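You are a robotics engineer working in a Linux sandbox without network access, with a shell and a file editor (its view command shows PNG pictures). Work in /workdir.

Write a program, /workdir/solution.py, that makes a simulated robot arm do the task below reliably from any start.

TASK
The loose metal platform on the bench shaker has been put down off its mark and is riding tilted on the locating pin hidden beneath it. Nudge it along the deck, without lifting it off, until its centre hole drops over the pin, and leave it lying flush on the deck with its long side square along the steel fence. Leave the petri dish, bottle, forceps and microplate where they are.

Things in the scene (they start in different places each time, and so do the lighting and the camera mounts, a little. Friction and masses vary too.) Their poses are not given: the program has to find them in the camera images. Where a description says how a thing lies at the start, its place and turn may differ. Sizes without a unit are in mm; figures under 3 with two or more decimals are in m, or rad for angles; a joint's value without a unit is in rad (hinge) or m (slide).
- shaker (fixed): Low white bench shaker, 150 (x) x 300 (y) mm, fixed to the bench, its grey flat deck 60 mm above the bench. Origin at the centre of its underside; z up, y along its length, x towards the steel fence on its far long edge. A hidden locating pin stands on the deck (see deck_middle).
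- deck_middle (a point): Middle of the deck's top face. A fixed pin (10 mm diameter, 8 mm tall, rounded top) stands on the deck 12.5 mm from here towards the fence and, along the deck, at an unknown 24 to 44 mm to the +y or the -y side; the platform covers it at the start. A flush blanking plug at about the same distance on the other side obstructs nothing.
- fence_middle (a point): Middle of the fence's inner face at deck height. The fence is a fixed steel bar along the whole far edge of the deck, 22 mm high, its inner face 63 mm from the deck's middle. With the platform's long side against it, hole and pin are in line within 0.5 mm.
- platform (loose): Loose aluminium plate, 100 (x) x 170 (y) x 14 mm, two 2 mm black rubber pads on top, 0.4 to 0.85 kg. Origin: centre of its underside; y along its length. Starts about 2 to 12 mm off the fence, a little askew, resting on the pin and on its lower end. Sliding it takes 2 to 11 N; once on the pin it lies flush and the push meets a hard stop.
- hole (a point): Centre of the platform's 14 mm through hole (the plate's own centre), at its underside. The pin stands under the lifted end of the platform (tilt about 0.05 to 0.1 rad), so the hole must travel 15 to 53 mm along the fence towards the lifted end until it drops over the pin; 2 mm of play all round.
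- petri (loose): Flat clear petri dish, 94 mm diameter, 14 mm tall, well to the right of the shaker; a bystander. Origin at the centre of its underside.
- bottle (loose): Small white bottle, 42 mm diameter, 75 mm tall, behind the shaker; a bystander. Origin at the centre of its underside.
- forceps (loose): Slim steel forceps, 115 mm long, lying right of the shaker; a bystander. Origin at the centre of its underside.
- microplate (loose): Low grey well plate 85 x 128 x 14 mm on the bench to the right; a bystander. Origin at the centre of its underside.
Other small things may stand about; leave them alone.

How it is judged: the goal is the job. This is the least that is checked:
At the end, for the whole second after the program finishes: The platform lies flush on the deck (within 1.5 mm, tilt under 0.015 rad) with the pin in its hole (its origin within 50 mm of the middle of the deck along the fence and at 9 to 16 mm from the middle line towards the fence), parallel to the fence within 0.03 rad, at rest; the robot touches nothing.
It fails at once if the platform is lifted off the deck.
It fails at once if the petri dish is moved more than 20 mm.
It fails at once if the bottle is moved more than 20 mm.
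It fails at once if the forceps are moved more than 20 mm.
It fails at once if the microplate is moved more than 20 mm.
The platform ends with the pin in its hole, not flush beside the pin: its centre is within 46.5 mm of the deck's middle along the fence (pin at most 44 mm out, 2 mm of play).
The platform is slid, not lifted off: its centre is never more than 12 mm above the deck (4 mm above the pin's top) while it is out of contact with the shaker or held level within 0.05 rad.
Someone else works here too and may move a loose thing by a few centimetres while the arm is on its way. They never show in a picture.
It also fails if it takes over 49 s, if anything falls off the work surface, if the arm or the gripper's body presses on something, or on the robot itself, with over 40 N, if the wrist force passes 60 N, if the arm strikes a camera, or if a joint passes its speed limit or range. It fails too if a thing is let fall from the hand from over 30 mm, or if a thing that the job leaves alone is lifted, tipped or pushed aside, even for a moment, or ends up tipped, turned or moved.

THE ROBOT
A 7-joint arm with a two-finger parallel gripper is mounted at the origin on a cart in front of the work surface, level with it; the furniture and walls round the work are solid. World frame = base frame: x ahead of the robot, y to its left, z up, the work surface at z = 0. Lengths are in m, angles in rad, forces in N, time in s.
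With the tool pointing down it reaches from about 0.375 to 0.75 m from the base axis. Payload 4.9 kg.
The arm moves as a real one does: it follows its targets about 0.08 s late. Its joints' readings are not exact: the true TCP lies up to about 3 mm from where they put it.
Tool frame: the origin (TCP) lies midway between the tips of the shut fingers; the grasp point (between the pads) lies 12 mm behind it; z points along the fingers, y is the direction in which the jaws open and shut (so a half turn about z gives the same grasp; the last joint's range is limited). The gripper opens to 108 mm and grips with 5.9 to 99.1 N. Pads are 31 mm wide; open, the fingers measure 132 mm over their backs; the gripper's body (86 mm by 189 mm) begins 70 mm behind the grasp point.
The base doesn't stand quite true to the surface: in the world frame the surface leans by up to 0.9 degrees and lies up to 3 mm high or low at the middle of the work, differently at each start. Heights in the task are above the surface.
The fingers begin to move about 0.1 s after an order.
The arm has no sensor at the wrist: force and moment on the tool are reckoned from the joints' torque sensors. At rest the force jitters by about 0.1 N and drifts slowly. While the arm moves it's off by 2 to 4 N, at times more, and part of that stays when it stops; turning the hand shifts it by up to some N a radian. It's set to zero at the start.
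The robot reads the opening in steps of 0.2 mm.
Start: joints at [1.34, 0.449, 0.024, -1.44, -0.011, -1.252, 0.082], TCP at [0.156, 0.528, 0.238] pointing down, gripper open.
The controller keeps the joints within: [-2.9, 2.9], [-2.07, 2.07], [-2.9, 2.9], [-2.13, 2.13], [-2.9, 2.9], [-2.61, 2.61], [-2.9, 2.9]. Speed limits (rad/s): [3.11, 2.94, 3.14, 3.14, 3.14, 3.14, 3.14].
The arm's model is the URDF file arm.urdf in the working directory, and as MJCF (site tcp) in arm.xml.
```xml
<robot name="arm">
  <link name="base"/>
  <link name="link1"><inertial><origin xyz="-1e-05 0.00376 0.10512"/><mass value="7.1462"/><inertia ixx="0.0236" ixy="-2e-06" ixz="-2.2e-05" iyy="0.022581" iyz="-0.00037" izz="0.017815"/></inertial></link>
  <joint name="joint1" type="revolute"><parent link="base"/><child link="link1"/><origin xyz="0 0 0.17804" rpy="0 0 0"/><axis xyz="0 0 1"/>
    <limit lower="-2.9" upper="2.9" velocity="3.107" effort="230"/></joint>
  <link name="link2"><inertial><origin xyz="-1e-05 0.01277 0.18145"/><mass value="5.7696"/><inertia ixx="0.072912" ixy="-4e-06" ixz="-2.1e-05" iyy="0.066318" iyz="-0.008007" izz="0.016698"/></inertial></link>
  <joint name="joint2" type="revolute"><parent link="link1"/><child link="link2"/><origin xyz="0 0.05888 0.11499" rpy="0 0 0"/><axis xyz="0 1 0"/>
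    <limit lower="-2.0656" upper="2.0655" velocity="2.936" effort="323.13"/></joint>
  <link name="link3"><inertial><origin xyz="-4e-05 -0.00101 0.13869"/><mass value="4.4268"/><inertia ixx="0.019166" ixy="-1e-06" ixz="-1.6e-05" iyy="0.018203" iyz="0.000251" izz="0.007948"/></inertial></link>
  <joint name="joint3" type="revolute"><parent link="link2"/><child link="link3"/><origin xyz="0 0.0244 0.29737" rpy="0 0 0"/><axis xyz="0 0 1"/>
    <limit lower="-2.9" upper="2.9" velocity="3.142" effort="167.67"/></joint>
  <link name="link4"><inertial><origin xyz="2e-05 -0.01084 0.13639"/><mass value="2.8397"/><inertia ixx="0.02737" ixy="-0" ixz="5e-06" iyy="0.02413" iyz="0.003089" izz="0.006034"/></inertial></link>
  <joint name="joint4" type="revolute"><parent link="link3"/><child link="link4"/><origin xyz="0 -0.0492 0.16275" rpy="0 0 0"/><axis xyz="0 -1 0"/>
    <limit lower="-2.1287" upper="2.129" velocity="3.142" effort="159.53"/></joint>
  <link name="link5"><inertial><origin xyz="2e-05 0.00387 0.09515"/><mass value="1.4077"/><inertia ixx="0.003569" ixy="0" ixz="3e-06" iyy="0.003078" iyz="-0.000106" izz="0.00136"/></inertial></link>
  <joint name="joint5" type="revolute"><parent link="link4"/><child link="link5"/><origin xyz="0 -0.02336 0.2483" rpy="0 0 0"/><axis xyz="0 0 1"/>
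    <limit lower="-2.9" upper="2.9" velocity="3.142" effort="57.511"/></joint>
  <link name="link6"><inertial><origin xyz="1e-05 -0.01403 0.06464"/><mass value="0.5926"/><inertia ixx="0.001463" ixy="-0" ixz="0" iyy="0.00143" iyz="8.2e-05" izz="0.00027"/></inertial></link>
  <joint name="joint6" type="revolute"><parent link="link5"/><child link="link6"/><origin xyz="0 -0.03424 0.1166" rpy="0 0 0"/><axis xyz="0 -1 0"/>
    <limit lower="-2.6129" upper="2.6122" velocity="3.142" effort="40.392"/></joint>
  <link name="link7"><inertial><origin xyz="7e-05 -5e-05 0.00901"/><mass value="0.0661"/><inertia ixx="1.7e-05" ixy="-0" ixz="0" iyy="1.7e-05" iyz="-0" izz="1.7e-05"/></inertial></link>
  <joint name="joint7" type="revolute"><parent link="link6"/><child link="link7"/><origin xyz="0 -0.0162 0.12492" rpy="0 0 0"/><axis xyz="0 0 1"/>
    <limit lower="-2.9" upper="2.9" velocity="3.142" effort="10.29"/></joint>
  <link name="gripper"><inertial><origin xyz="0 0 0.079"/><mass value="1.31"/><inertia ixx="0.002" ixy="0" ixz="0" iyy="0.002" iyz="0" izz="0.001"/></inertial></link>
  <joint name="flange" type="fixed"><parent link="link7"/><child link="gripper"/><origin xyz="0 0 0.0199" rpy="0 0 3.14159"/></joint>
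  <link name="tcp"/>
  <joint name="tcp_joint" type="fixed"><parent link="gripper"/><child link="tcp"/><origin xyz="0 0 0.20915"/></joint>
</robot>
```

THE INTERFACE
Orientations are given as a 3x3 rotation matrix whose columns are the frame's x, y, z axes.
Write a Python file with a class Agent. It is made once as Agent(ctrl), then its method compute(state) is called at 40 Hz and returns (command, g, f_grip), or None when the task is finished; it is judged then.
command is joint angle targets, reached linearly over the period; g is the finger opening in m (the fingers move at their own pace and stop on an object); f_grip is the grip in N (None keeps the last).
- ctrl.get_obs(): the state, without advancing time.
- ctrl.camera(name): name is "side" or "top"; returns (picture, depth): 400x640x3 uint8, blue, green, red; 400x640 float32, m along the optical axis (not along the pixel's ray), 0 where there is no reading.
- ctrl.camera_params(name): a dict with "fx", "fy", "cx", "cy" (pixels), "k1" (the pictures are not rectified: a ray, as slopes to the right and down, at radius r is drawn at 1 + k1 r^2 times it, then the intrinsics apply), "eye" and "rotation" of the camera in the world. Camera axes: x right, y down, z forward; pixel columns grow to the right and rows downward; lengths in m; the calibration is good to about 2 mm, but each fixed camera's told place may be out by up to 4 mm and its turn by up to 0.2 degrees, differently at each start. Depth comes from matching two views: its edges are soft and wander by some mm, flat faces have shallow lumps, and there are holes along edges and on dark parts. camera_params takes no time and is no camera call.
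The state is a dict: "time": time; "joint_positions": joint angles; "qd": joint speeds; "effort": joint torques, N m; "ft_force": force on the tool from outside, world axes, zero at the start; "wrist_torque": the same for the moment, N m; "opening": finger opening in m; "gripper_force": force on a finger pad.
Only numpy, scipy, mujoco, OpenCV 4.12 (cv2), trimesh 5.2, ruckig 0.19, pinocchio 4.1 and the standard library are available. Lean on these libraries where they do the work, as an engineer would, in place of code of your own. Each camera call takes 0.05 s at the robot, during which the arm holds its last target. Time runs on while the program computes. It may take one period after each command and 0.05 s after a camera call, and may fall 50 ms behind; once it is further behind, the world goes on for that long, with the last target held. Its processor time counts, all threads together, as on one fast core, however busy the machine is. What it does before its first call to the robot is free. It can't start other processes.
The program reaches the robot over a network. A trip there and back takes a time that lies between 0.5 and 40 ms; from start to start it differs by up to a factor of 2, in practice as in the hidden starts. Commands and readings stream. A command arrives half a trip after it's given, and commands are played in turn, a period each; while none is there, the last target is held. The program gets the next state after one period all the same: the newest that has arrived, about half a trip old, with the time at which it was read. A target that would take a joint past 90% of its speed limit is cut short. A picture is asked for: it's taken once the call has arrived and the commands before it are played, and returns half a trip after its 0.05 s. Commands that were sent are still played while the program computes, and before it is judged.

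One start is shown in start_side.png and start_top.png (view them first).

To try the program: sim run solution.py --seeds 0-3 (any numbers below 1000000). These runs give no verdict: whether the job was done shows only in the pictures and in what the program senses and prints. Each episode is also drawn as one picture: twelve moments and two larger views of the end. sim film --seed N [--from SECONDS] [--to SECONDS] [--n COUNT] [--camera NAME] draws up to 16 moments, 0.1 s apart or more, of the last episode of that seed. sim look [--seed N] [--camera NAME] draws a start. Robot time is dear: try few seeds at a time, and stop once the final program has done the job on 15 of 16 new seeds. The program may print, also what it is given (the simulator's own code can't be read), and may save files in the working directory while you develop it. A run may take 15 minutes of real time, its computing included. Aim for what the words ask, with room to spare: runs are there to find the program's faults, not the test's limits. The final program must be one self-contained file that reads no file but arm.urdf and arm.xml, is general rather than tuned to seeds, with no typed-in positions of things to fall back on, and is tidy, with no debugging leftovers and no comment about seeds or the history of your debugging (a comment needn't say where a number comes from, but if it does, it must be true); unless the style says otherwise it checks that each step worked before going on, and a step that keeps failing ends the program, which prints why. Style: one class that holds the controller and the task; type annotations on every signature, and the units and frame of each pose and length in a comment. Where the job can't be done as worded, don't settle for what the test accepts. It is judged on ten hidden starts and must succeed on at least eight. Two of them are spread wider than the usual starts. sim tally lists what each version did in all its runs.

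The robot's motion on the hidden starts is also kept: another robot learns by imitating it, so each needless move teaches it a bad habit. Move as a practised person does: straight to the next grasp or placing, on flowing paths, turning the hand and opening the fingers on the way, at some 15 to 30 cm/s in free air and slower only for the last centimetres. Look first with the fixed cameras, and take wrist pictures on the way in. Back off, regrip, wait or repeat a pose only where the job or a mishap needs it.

View /workdir/start_side.png

View /workdir/start_top.png

```bash
cd /workdir; ls -la; cat arm.xml; sim --help; nproc
```

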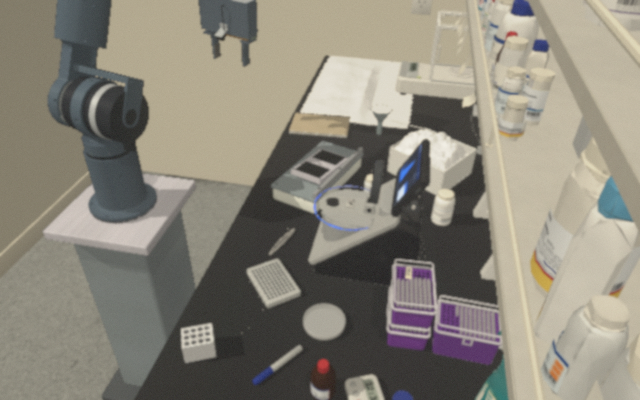

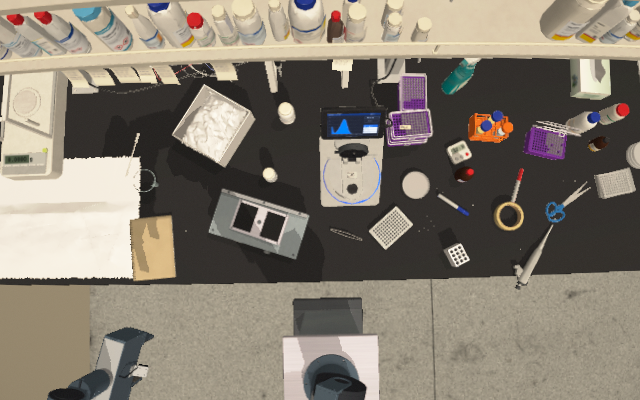

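```text
total 756
drwxr-xr-x  3 agent agent   4096 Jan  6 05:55 .
drwxr-xr-x 23 root  root    4096 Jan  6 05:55 ..
-rw-r--r--  1 agent agent   3480 Jan  1  1970 arm.urdf
-rw-r--r--  1 agent agent   2417 Jan  1  1970 arm.xml
drwxr-xr-x  2 agent agent   4096 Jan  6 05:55 pics
-rw-r--r--  1 agent agent 374811 Jan  1  1970 start_side.png
-rw-r--r--  1 agent agent 374511 Jan  1  1970 start_top.png
<mujoco model="arm">
  <compiler angle="radian" eulerseq="XYZ"/>
  <worldbody>
    <body name="link1" pos="0 0 0.17804" euler="0 0 0">
      <joint name="joint1" axis="0 0 1" range="-2.9 2.9" armature="7.22"/>
      <inertial pos="-1e-05 0.00376 0.10512" mass="7.1462" fullinertia="0.0236 0.022581 0.017815 -2e-06 -2.2e-05 -0.00037"/>
      <body name="link2" pos="0 0.05888 0.11499" euler="0 0 0">
        <joint name="joint2" axis="0 1 0" range="-2.0656 2.0655" armature="12.1"/>
        <inertial pos="-1e-05 0.01277 0.18145" mass="5.7696" fullinertia="0.072912 0.066318 0.016698 -4e-06 -2.1e-05 -0.008007"/>
        <body name="link3" pos="0 0.0244 0.29737" euler="0 0 0">
          <joint name="joint3" axis="0 0 1" range="-2.9 2.9" armature="4.04"/>
          <inertial pos="-4e-05 -0.00101 0.13869" mass="4.4268" fullinertia="0.019166 0.018203 0.007948 -1e-06 -1.6e-05 0.000251"/>
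          <body name="link4" pos="0 -0.0492 0.16275" euler="0 0 0">
            <joint name="joint4" axis="0 -1 0" range="-2.1287 2.129" armature="2.44"/>
            <inertial pos="2e-05 -0.01084 0.13639" mass="2.8397" fullinertia="0.02737 0.02413 0.006034 -0 5e-06 0.003089"/>
            <body name="link5" pos="0 -0.02336 0.2483" euler="0 0 0">
              <joint name="joint5" axis="0 0 1" range="-2.9 2.9" armature="0.271"/>
              <inertial pos="2e-05 0.00387 0.09515" mass="1.4077" fullinertia="0.003569 0.003078 0.00136 0 3e-06 -0.000106"/>
              <body name="link6" pos="0 -0.03424 0.1166" euler="0 0 0">
                <joint name="joint6" axis="0 -1 0" range="-2.6129 2.6122" armature="0.267"/>
                <inertial pos="1e-05 -0.01403 0.06464" mass="0.5926" fullinertia="0.001463 0.00143 0.00027 -0 0 8.2e-05"/>
                <body name="link7" pos="0 -0.0162 0.12492" euler="0 0 0">
                  <joint name="joint7" axis="0 0 1" range="-2.9 2.9" armature="0.0297"/>
                  <inertial pos="7e-05 -5e-05 0.00901" mass="0.0661" fullinertia="1.7e-05 1.7e-05 1.7e-05 -0 0 -0"/>
                  <body name="gripper" pos="0 0 0.0199" euler="0 0 3.14159">
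                    <inertial pos="0 0 0.079" mass="1.31" diaginertia="0.002 0.002 0.001"/>
                    <site name="tcp" pos="0 0 0.20915"/>
                  </body>
                </body>
              </body>
            </body>
          </body>
        </body>
      </body>
    </body>
  </worldbody>
</mujoco>usage: sim [-h] {run,look,film,tally} ...

positional arguments:
  {run,look,film,tally}

options:
  -h, --help            show this help message and exit
4
```

```bash
cd /workdir; sim run --help; sim look --help; sim film --help; mkdir -p data; cat > cap.py <<'E'
import numpy as np, pickle, glob
class Agent:
    def __init__(s, ctrl): s.c=ctrl
    def compute(s, st):
        d={'st':st}
        for n in ('top','side'):
            d[n]=[s.c.camera(n) for _ in range(3)]; d[n+'_p']=s.c.camera_params(n)
        i=len(glob.glob('data/c*.pkl'))
        import os,time
        f='data/c%d_%d.pkl'%(i,int(abs(d['top_p']['eye'][0])*1e6))
        pickle.dump(d,open(f,'wb')); print(f, st, d['top_p'], d['side_p'])
        return None
E
sim run cap.py --seeds 0-5
```

```text
usage: sim run [-h] [--seeds SEEDS] [--film] program

positional arguments:
  program

options:
  -h, --help     show this help message and exit
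  --seeds SEEDS
  --film
usage: sim look [-h] [--seed SEED] [--camera CAMERA]

options:
  -h, --help       show this help message and exit
  --seed SEED
  --camera CAMERA
usage: sim film [-h] [--seed SEED] [--from START] [--to STOP] [--n N]
                [--camera CAMERA]

options:
  -h, --help       show this help message and exit
  --seed SEED
  --from START
  --to STOP
  --n N
  --camera CAMERA
seed 0: ran (1.67 s)
  peaks (forces smoothed over 0.04 s; joint_speed as a share of its limit): {'wrist_N': 0.04, 'joint_speed': 0.0}
  printed:
    data/c2_484970.pkl {'time': 0.0, 'joint_positions': array([ 1.34019635,  0.44931684,  0.02435711, -1.4402428 , -0.01105281,
           -1.25233695,  0.08160789]), 'qd': array([-0.00068708, -0.00044566, -0.00066006, -0.00063009,  0.00072515,
            0.00235791, -0.00030763]), 'effort': array([-5.74924962e-02, -4.43773359e+01, -2.11582502e+00,  1.64159234e+01,
           -8.50474830e-01, -2.96795907e-02,  2.30157278e-02]), 'ft_force': array([0., 0., 0.]), 'wrist_torque': array([-0.00441276, -0.00285434, -0.0066375 ]), 'gripper_force': 0.0, 'opening': 0.107559} {'fx': 408.2867417313869, 'fy': 408.2867417313869, 'cx': 320.7084257724349, 'cy': 203.26507312705652, 'k1': -0.07910405852793757, 'eye': array([0.48497   , 0.03075959, 1.38288558]), 'rotation': array([[ 0.00409702, -0.99652387,  0.08320693],
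           [-0.99997059, -0.00354326,  0.00680178],
           [-0.00648331, -0.08323235, -0.99650908]])} {'fx': 496.4639089698886, 'fy': 496.4639089698886, 'cx': 322.9580081082879, 'cy': 200.81642854165375, 'k1': 0.010028708754337652, 'eye': array([ 0.74498084, -1.0284631 ,  0.84283157]), 'rotation': array([[ 0.98877212,  0.0741103 , -0.12975883],
           [ 0.14851648, -0.5833131 ,  0.79855412],
           [-0.01650894, -0.80885938, -0.58777033]])}
seed 1: ran (1.64 s)
  peaks (forces smoothed over 0.04 s; joint_speed as a share of its limit): {'wrist_N': 0.02, 'joint_speed': 0.0}
  printed:
    data/c0_503972.pkl {'time': 0.0, 'joint_positions': array([ 1.34021087,  0.44932178,  0.02435354, -1.44057338, -0.01104945,
           -1.25232699,  0.08159776]), 'qd': array([-5.70416820e-04, -1.84504886e-04,  5.99128355e-04,  5.47623026e-04,
            2.96927778e-04,  1.70887255e-05,  2.26292193e-04]), 'effort': array([-5.37648483e-01, -4.38381395e+01, -2.22478609e+00,  1.48590732e+01,
           -8.63437883e-01,  1.80713336e-02,  2.24479733e-02]), 'ft_force': array([0., 0., 0.]), 'wrist_torque': array([ 0.00654995, -0.01498598,  0.00443375]), 'gripper_force': 0.0, 'opening': 0.107559} {'fx': 408.2867417313869, 'fy': 408.2867417313869, 'cx': 320.7084257724349, 'cy': 203.26507312705652, 'k1': -0.07910405852793757, 'eye': array([0.50397207, 0.03199099, 1.37815946]), 'rotation': array([[-0.01926978, -0.99874057,  0.0463243 ],
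           [-0.99978355,  0.018885  , -0.00872955],
           [ 0.00784372, -0.04648249, -0.99888831]])} {'fx': 496.4639089698886, 'fy': 496.4639089698886, 'cx': 322.9580081082879, 'cy': 200.81642854165375, 'k1': 0.010028708754337652, 'eye': array([ 0.77311559, -1.01547308,  0.87036578]), 'rotation': array([[ 0.98489613,  0.08943362, -0.1482607 ],
           [ 0.1718306 , -0.61020963,  0.77338118],
           [-0.02130383, -0.78717586, -0.61636053]])}
seed 2: ran (1.67 s)
  peaks (forces smoothed over 0.04 s; joint_speed as a share of its limit): {'wrist_N': 0.02, 'joint_speed': 0.0}
  printed:
    data/c1_467675.pkl {'time': 0.0, 'joint_positions': array([ 1.34020628,  0.4493216 ,  0.02435269, -1.44024348, -0.01105719,
           -1.25231799,  0.08160116]), 'qd': array([ 3.33483743e-04,  2.19931714e-04,  5.22486307e-04,  5.58461487e-05,
            3.81665891e-04, -1.19824338e-04,  1.70132462e-04]), 'effort': array([ 6.09749554e-02, -4.44899675e+01, -2.11220675e+00,  1.63931743e+01,
           -8.35173313e-01, -3.70514915e-02, -3.95072605e-03]), 'ft_force': array([0., 0., 0.]), 'wrist_torque': array([ 0.00164958,  0.00860598, -0.00468714]), 'gripper_force': 0.0, 'opening': 0.107559} {'fx': 408.2867417313869, 'fy': 408.2867417313869, 'cx': 320.7084257724349, 'cy': 203.26507312705652, 'k1': -0.07910405852793757, 'eye': array([0.46767528, 0.00968601, 1.40284708]), 'rotation': array([[-0.0290412 , -0.99618709,  0.08226717],
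           [-0.9994636 ,  0.03018567,  0.01270186],
           [-0.01513672, -0.08185416, -0.99652937]])} {'fx': 496.4639089698886, 'fy': 496.4639089698886, 'cx': 322.9580081082879, 'cy': 200.81642854165375, 'k1': 0.010028708754337652, 'eye': array([ 0.76454086, -1.03143559,  0.85558321]), 'rotation': array([[ 0.98836557,  0.08075711, -0.12888675],
           [ 0.15181203, -0.57564869,  0.80348099],
           [-0.00930669, -0.8136995 , -0.58121124]])}
seed 3: ran (1.66 s)
  peaks (forces smoothed over 0.04 s; joint_speed as a share of its limit): {'wrist_N': 0.03, 'joint_speed': 0.0}
  printed:
    data/c3_466057.pkl {'time': 0.0, 'joint_positions': array([ 1.34019118,  0.44932076,  0.02434083, -1.44024438, -0.01104725,
           -1.25232653,  0.0816028 ]), 'qd': array([ 1.83951509e-04,  2.06662546e-07, -3.28980533e-04, -7.40058381e-04,
            1.29462479e-04, -7.05266226e-05, -1.17364428e-04]), 'effort': array([ 5.91714535e-01, -4.43402412e+01, -1.85259678e+00,  1.63957082e+01,
           -7.94343236e-01, -1.05312121e-02,  2.80539207e-02]), 'ft_force': array([0., 0., 0.]), 'wrist_torque': array([-0.00435928, -0.00606018, -0.00926707]), 'gripper_force': 0.0, 'opening': 0.107559} {'fx': 408.2867417313869, 'fy': 408.2867417313869, 'cx': 320.7084257724349, 'cy': 203.26507312705652, 'k1': -0.07910405852793757, 'eye': array([0.46605727, 0.01770668, 1.39516679]), 'rotation': array([[-0.01247926, -0.99660499,  0.08138036],
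           [-0.99988189,  0.01316753,  0.00792622],
           [-0.00897089, -0.08127184, -0.9966516 ]])} {'fx': 496.4639089698886, 'fy': 496.4639089698886, 'cx': 322.9580081082879, 'cy': 200.81642854165375, 'k1': 0.010028708754337652, 'eye': array([ 0.73161091, -1.02953937,  0.85837487]), 'rotation': array([[ 0.9864837 ,  0.12511059, -0.10581708],
           [ 0.15962737, -0.58793048,  0.79300495],
           [ 0.03700022, -0.79917776, -0.59995491]])}
seed 4: ran (1.67 s)
  peaks (forces smoothed over 0.04 s; joint_speed as a share of its limit): {'wrist_N': 0.04, 'joint_speed': 0.0}
  printed:
    data/c5_500767.pkl {'time': 0.0, 'joint_positions': array([ 1.34020926,  0.44932203,  0.0243535 , -1.44056526, -0.01104912,
           -1.25233048,  0.08159172]), 'qd': array([-1.91603101e-04, -3.46637845e-04, -2.65864582e-04,  8.67614605e-05,
            2.75667792e-04, -1.01410204e-05, -9.11081416e-05]), 'effort': array([-3.87817610e-01, -4.38413976e+01, -2.18584893e+00,  1.48418420e+01,
           -8.78634398e-01,  4.66950362e-02, -1.01186441e-02]), 'ft_force': array([0., 0., 0.]), 'wrist_torque': array([ 0.01721281, -0.01236296,  0.01848459]), 'gripper_force': 0.0, 'opening': 0.107559} {'fx': 408.2867417313869, 'fy': 408.2867417313869, 'cx': 320.7084257724349, 'cy': 203.26507312705652, 'k1': -0.07910405852793757, 'eye': array([0.50076722, 0.03299832, 1.37841724]), 'rotation': array([[-0.03150587, -0.9965561 ,  0.07670278],
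           [-0.9994621 ,  0.03071264, -0.0114996 ],
           [ 0.00910425, -0.07702382, -0.99698768]])} {'fx': 496.4639089698886, 'fy': 496.4639089698886, 'cx': 322.9580081082879, 'cy': 200.81642854165375, 'k1': 0.010028708754337652, 'eye': array([ 0.75911586, -1.01191421,  0.87665051]), 'rotation': array([[ 0.9856774 ,  0.10963754, -0.12813927],
           [ 0.16837578, -0.59713569,  0.78426945],
           [ 0.00946884, -0.79461222, -0.60704346]])}
seed 5: ran (1.66 s)
  peaks (forces smoothed over 0.04 s; joint_speed as a share of its limit): {'wrist_N': 0.04, 'joint_speed': 0.0}
  printed:
    data/c4_462824.pkl {'time': 0.0, 'joint_positions': array([ 1.34020378,  0.44993564,  0.02435113, -1.44057542, -0.01104941,
           -1.25233051,  0.0815903 ]), 'qd': array([-0.0002772 , -0.00063447,  0.00031782, -0.00025013,  0.00042558,
           -0.00111125, -0.00039849]), 'effort': array([-4.03008293e-02, -4.05082295e+01, -2.15391879e+00,  1.46596445e+01,
           -8.61421254e-01, -5.30357981e-02,  3.31558676e-02]), 'ft_force': array([0., 0., 0.]), 'wrist_torque': array([-0.00145468,  0.00389372,  0.00624167]), 'gripper_force': 0.0, 'opening': 0.107559} {'fx': 408.2867417313869, 'fy': 408.2867417313869, 'cx': 320.7084257724349, 'cy': 203.26507312705652, 'k1': -0.07910405852793757, 'eye': array([0.46282488, 0.01181122, 1.4032061 ]), 'rotation': array([[-0.01850005, -0.9957014 ,  0.09075505],
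           [-0.99977147,  0.01939512,  0.00899041],
           [-0.01071197, -0.09056798, -0.99583266]])} {'fx': 496.4639089698886, 'fy': 496.4639089698886, 'cx': 322.9580081082879, 'cy': 200.81642854165375, 'k1': 0.010028708754337652, 'eye': array([ 0.77457826, -1.0371347 ,  0.84214407]), 'rotation': array([[ 0.98509022,  0.08741606, -0.14817452],
           [ 0.17143057, -0.57111844,  0.80276727],
           [-0.01445045, -0.81619983, -0.57758897]])}
6 run
```

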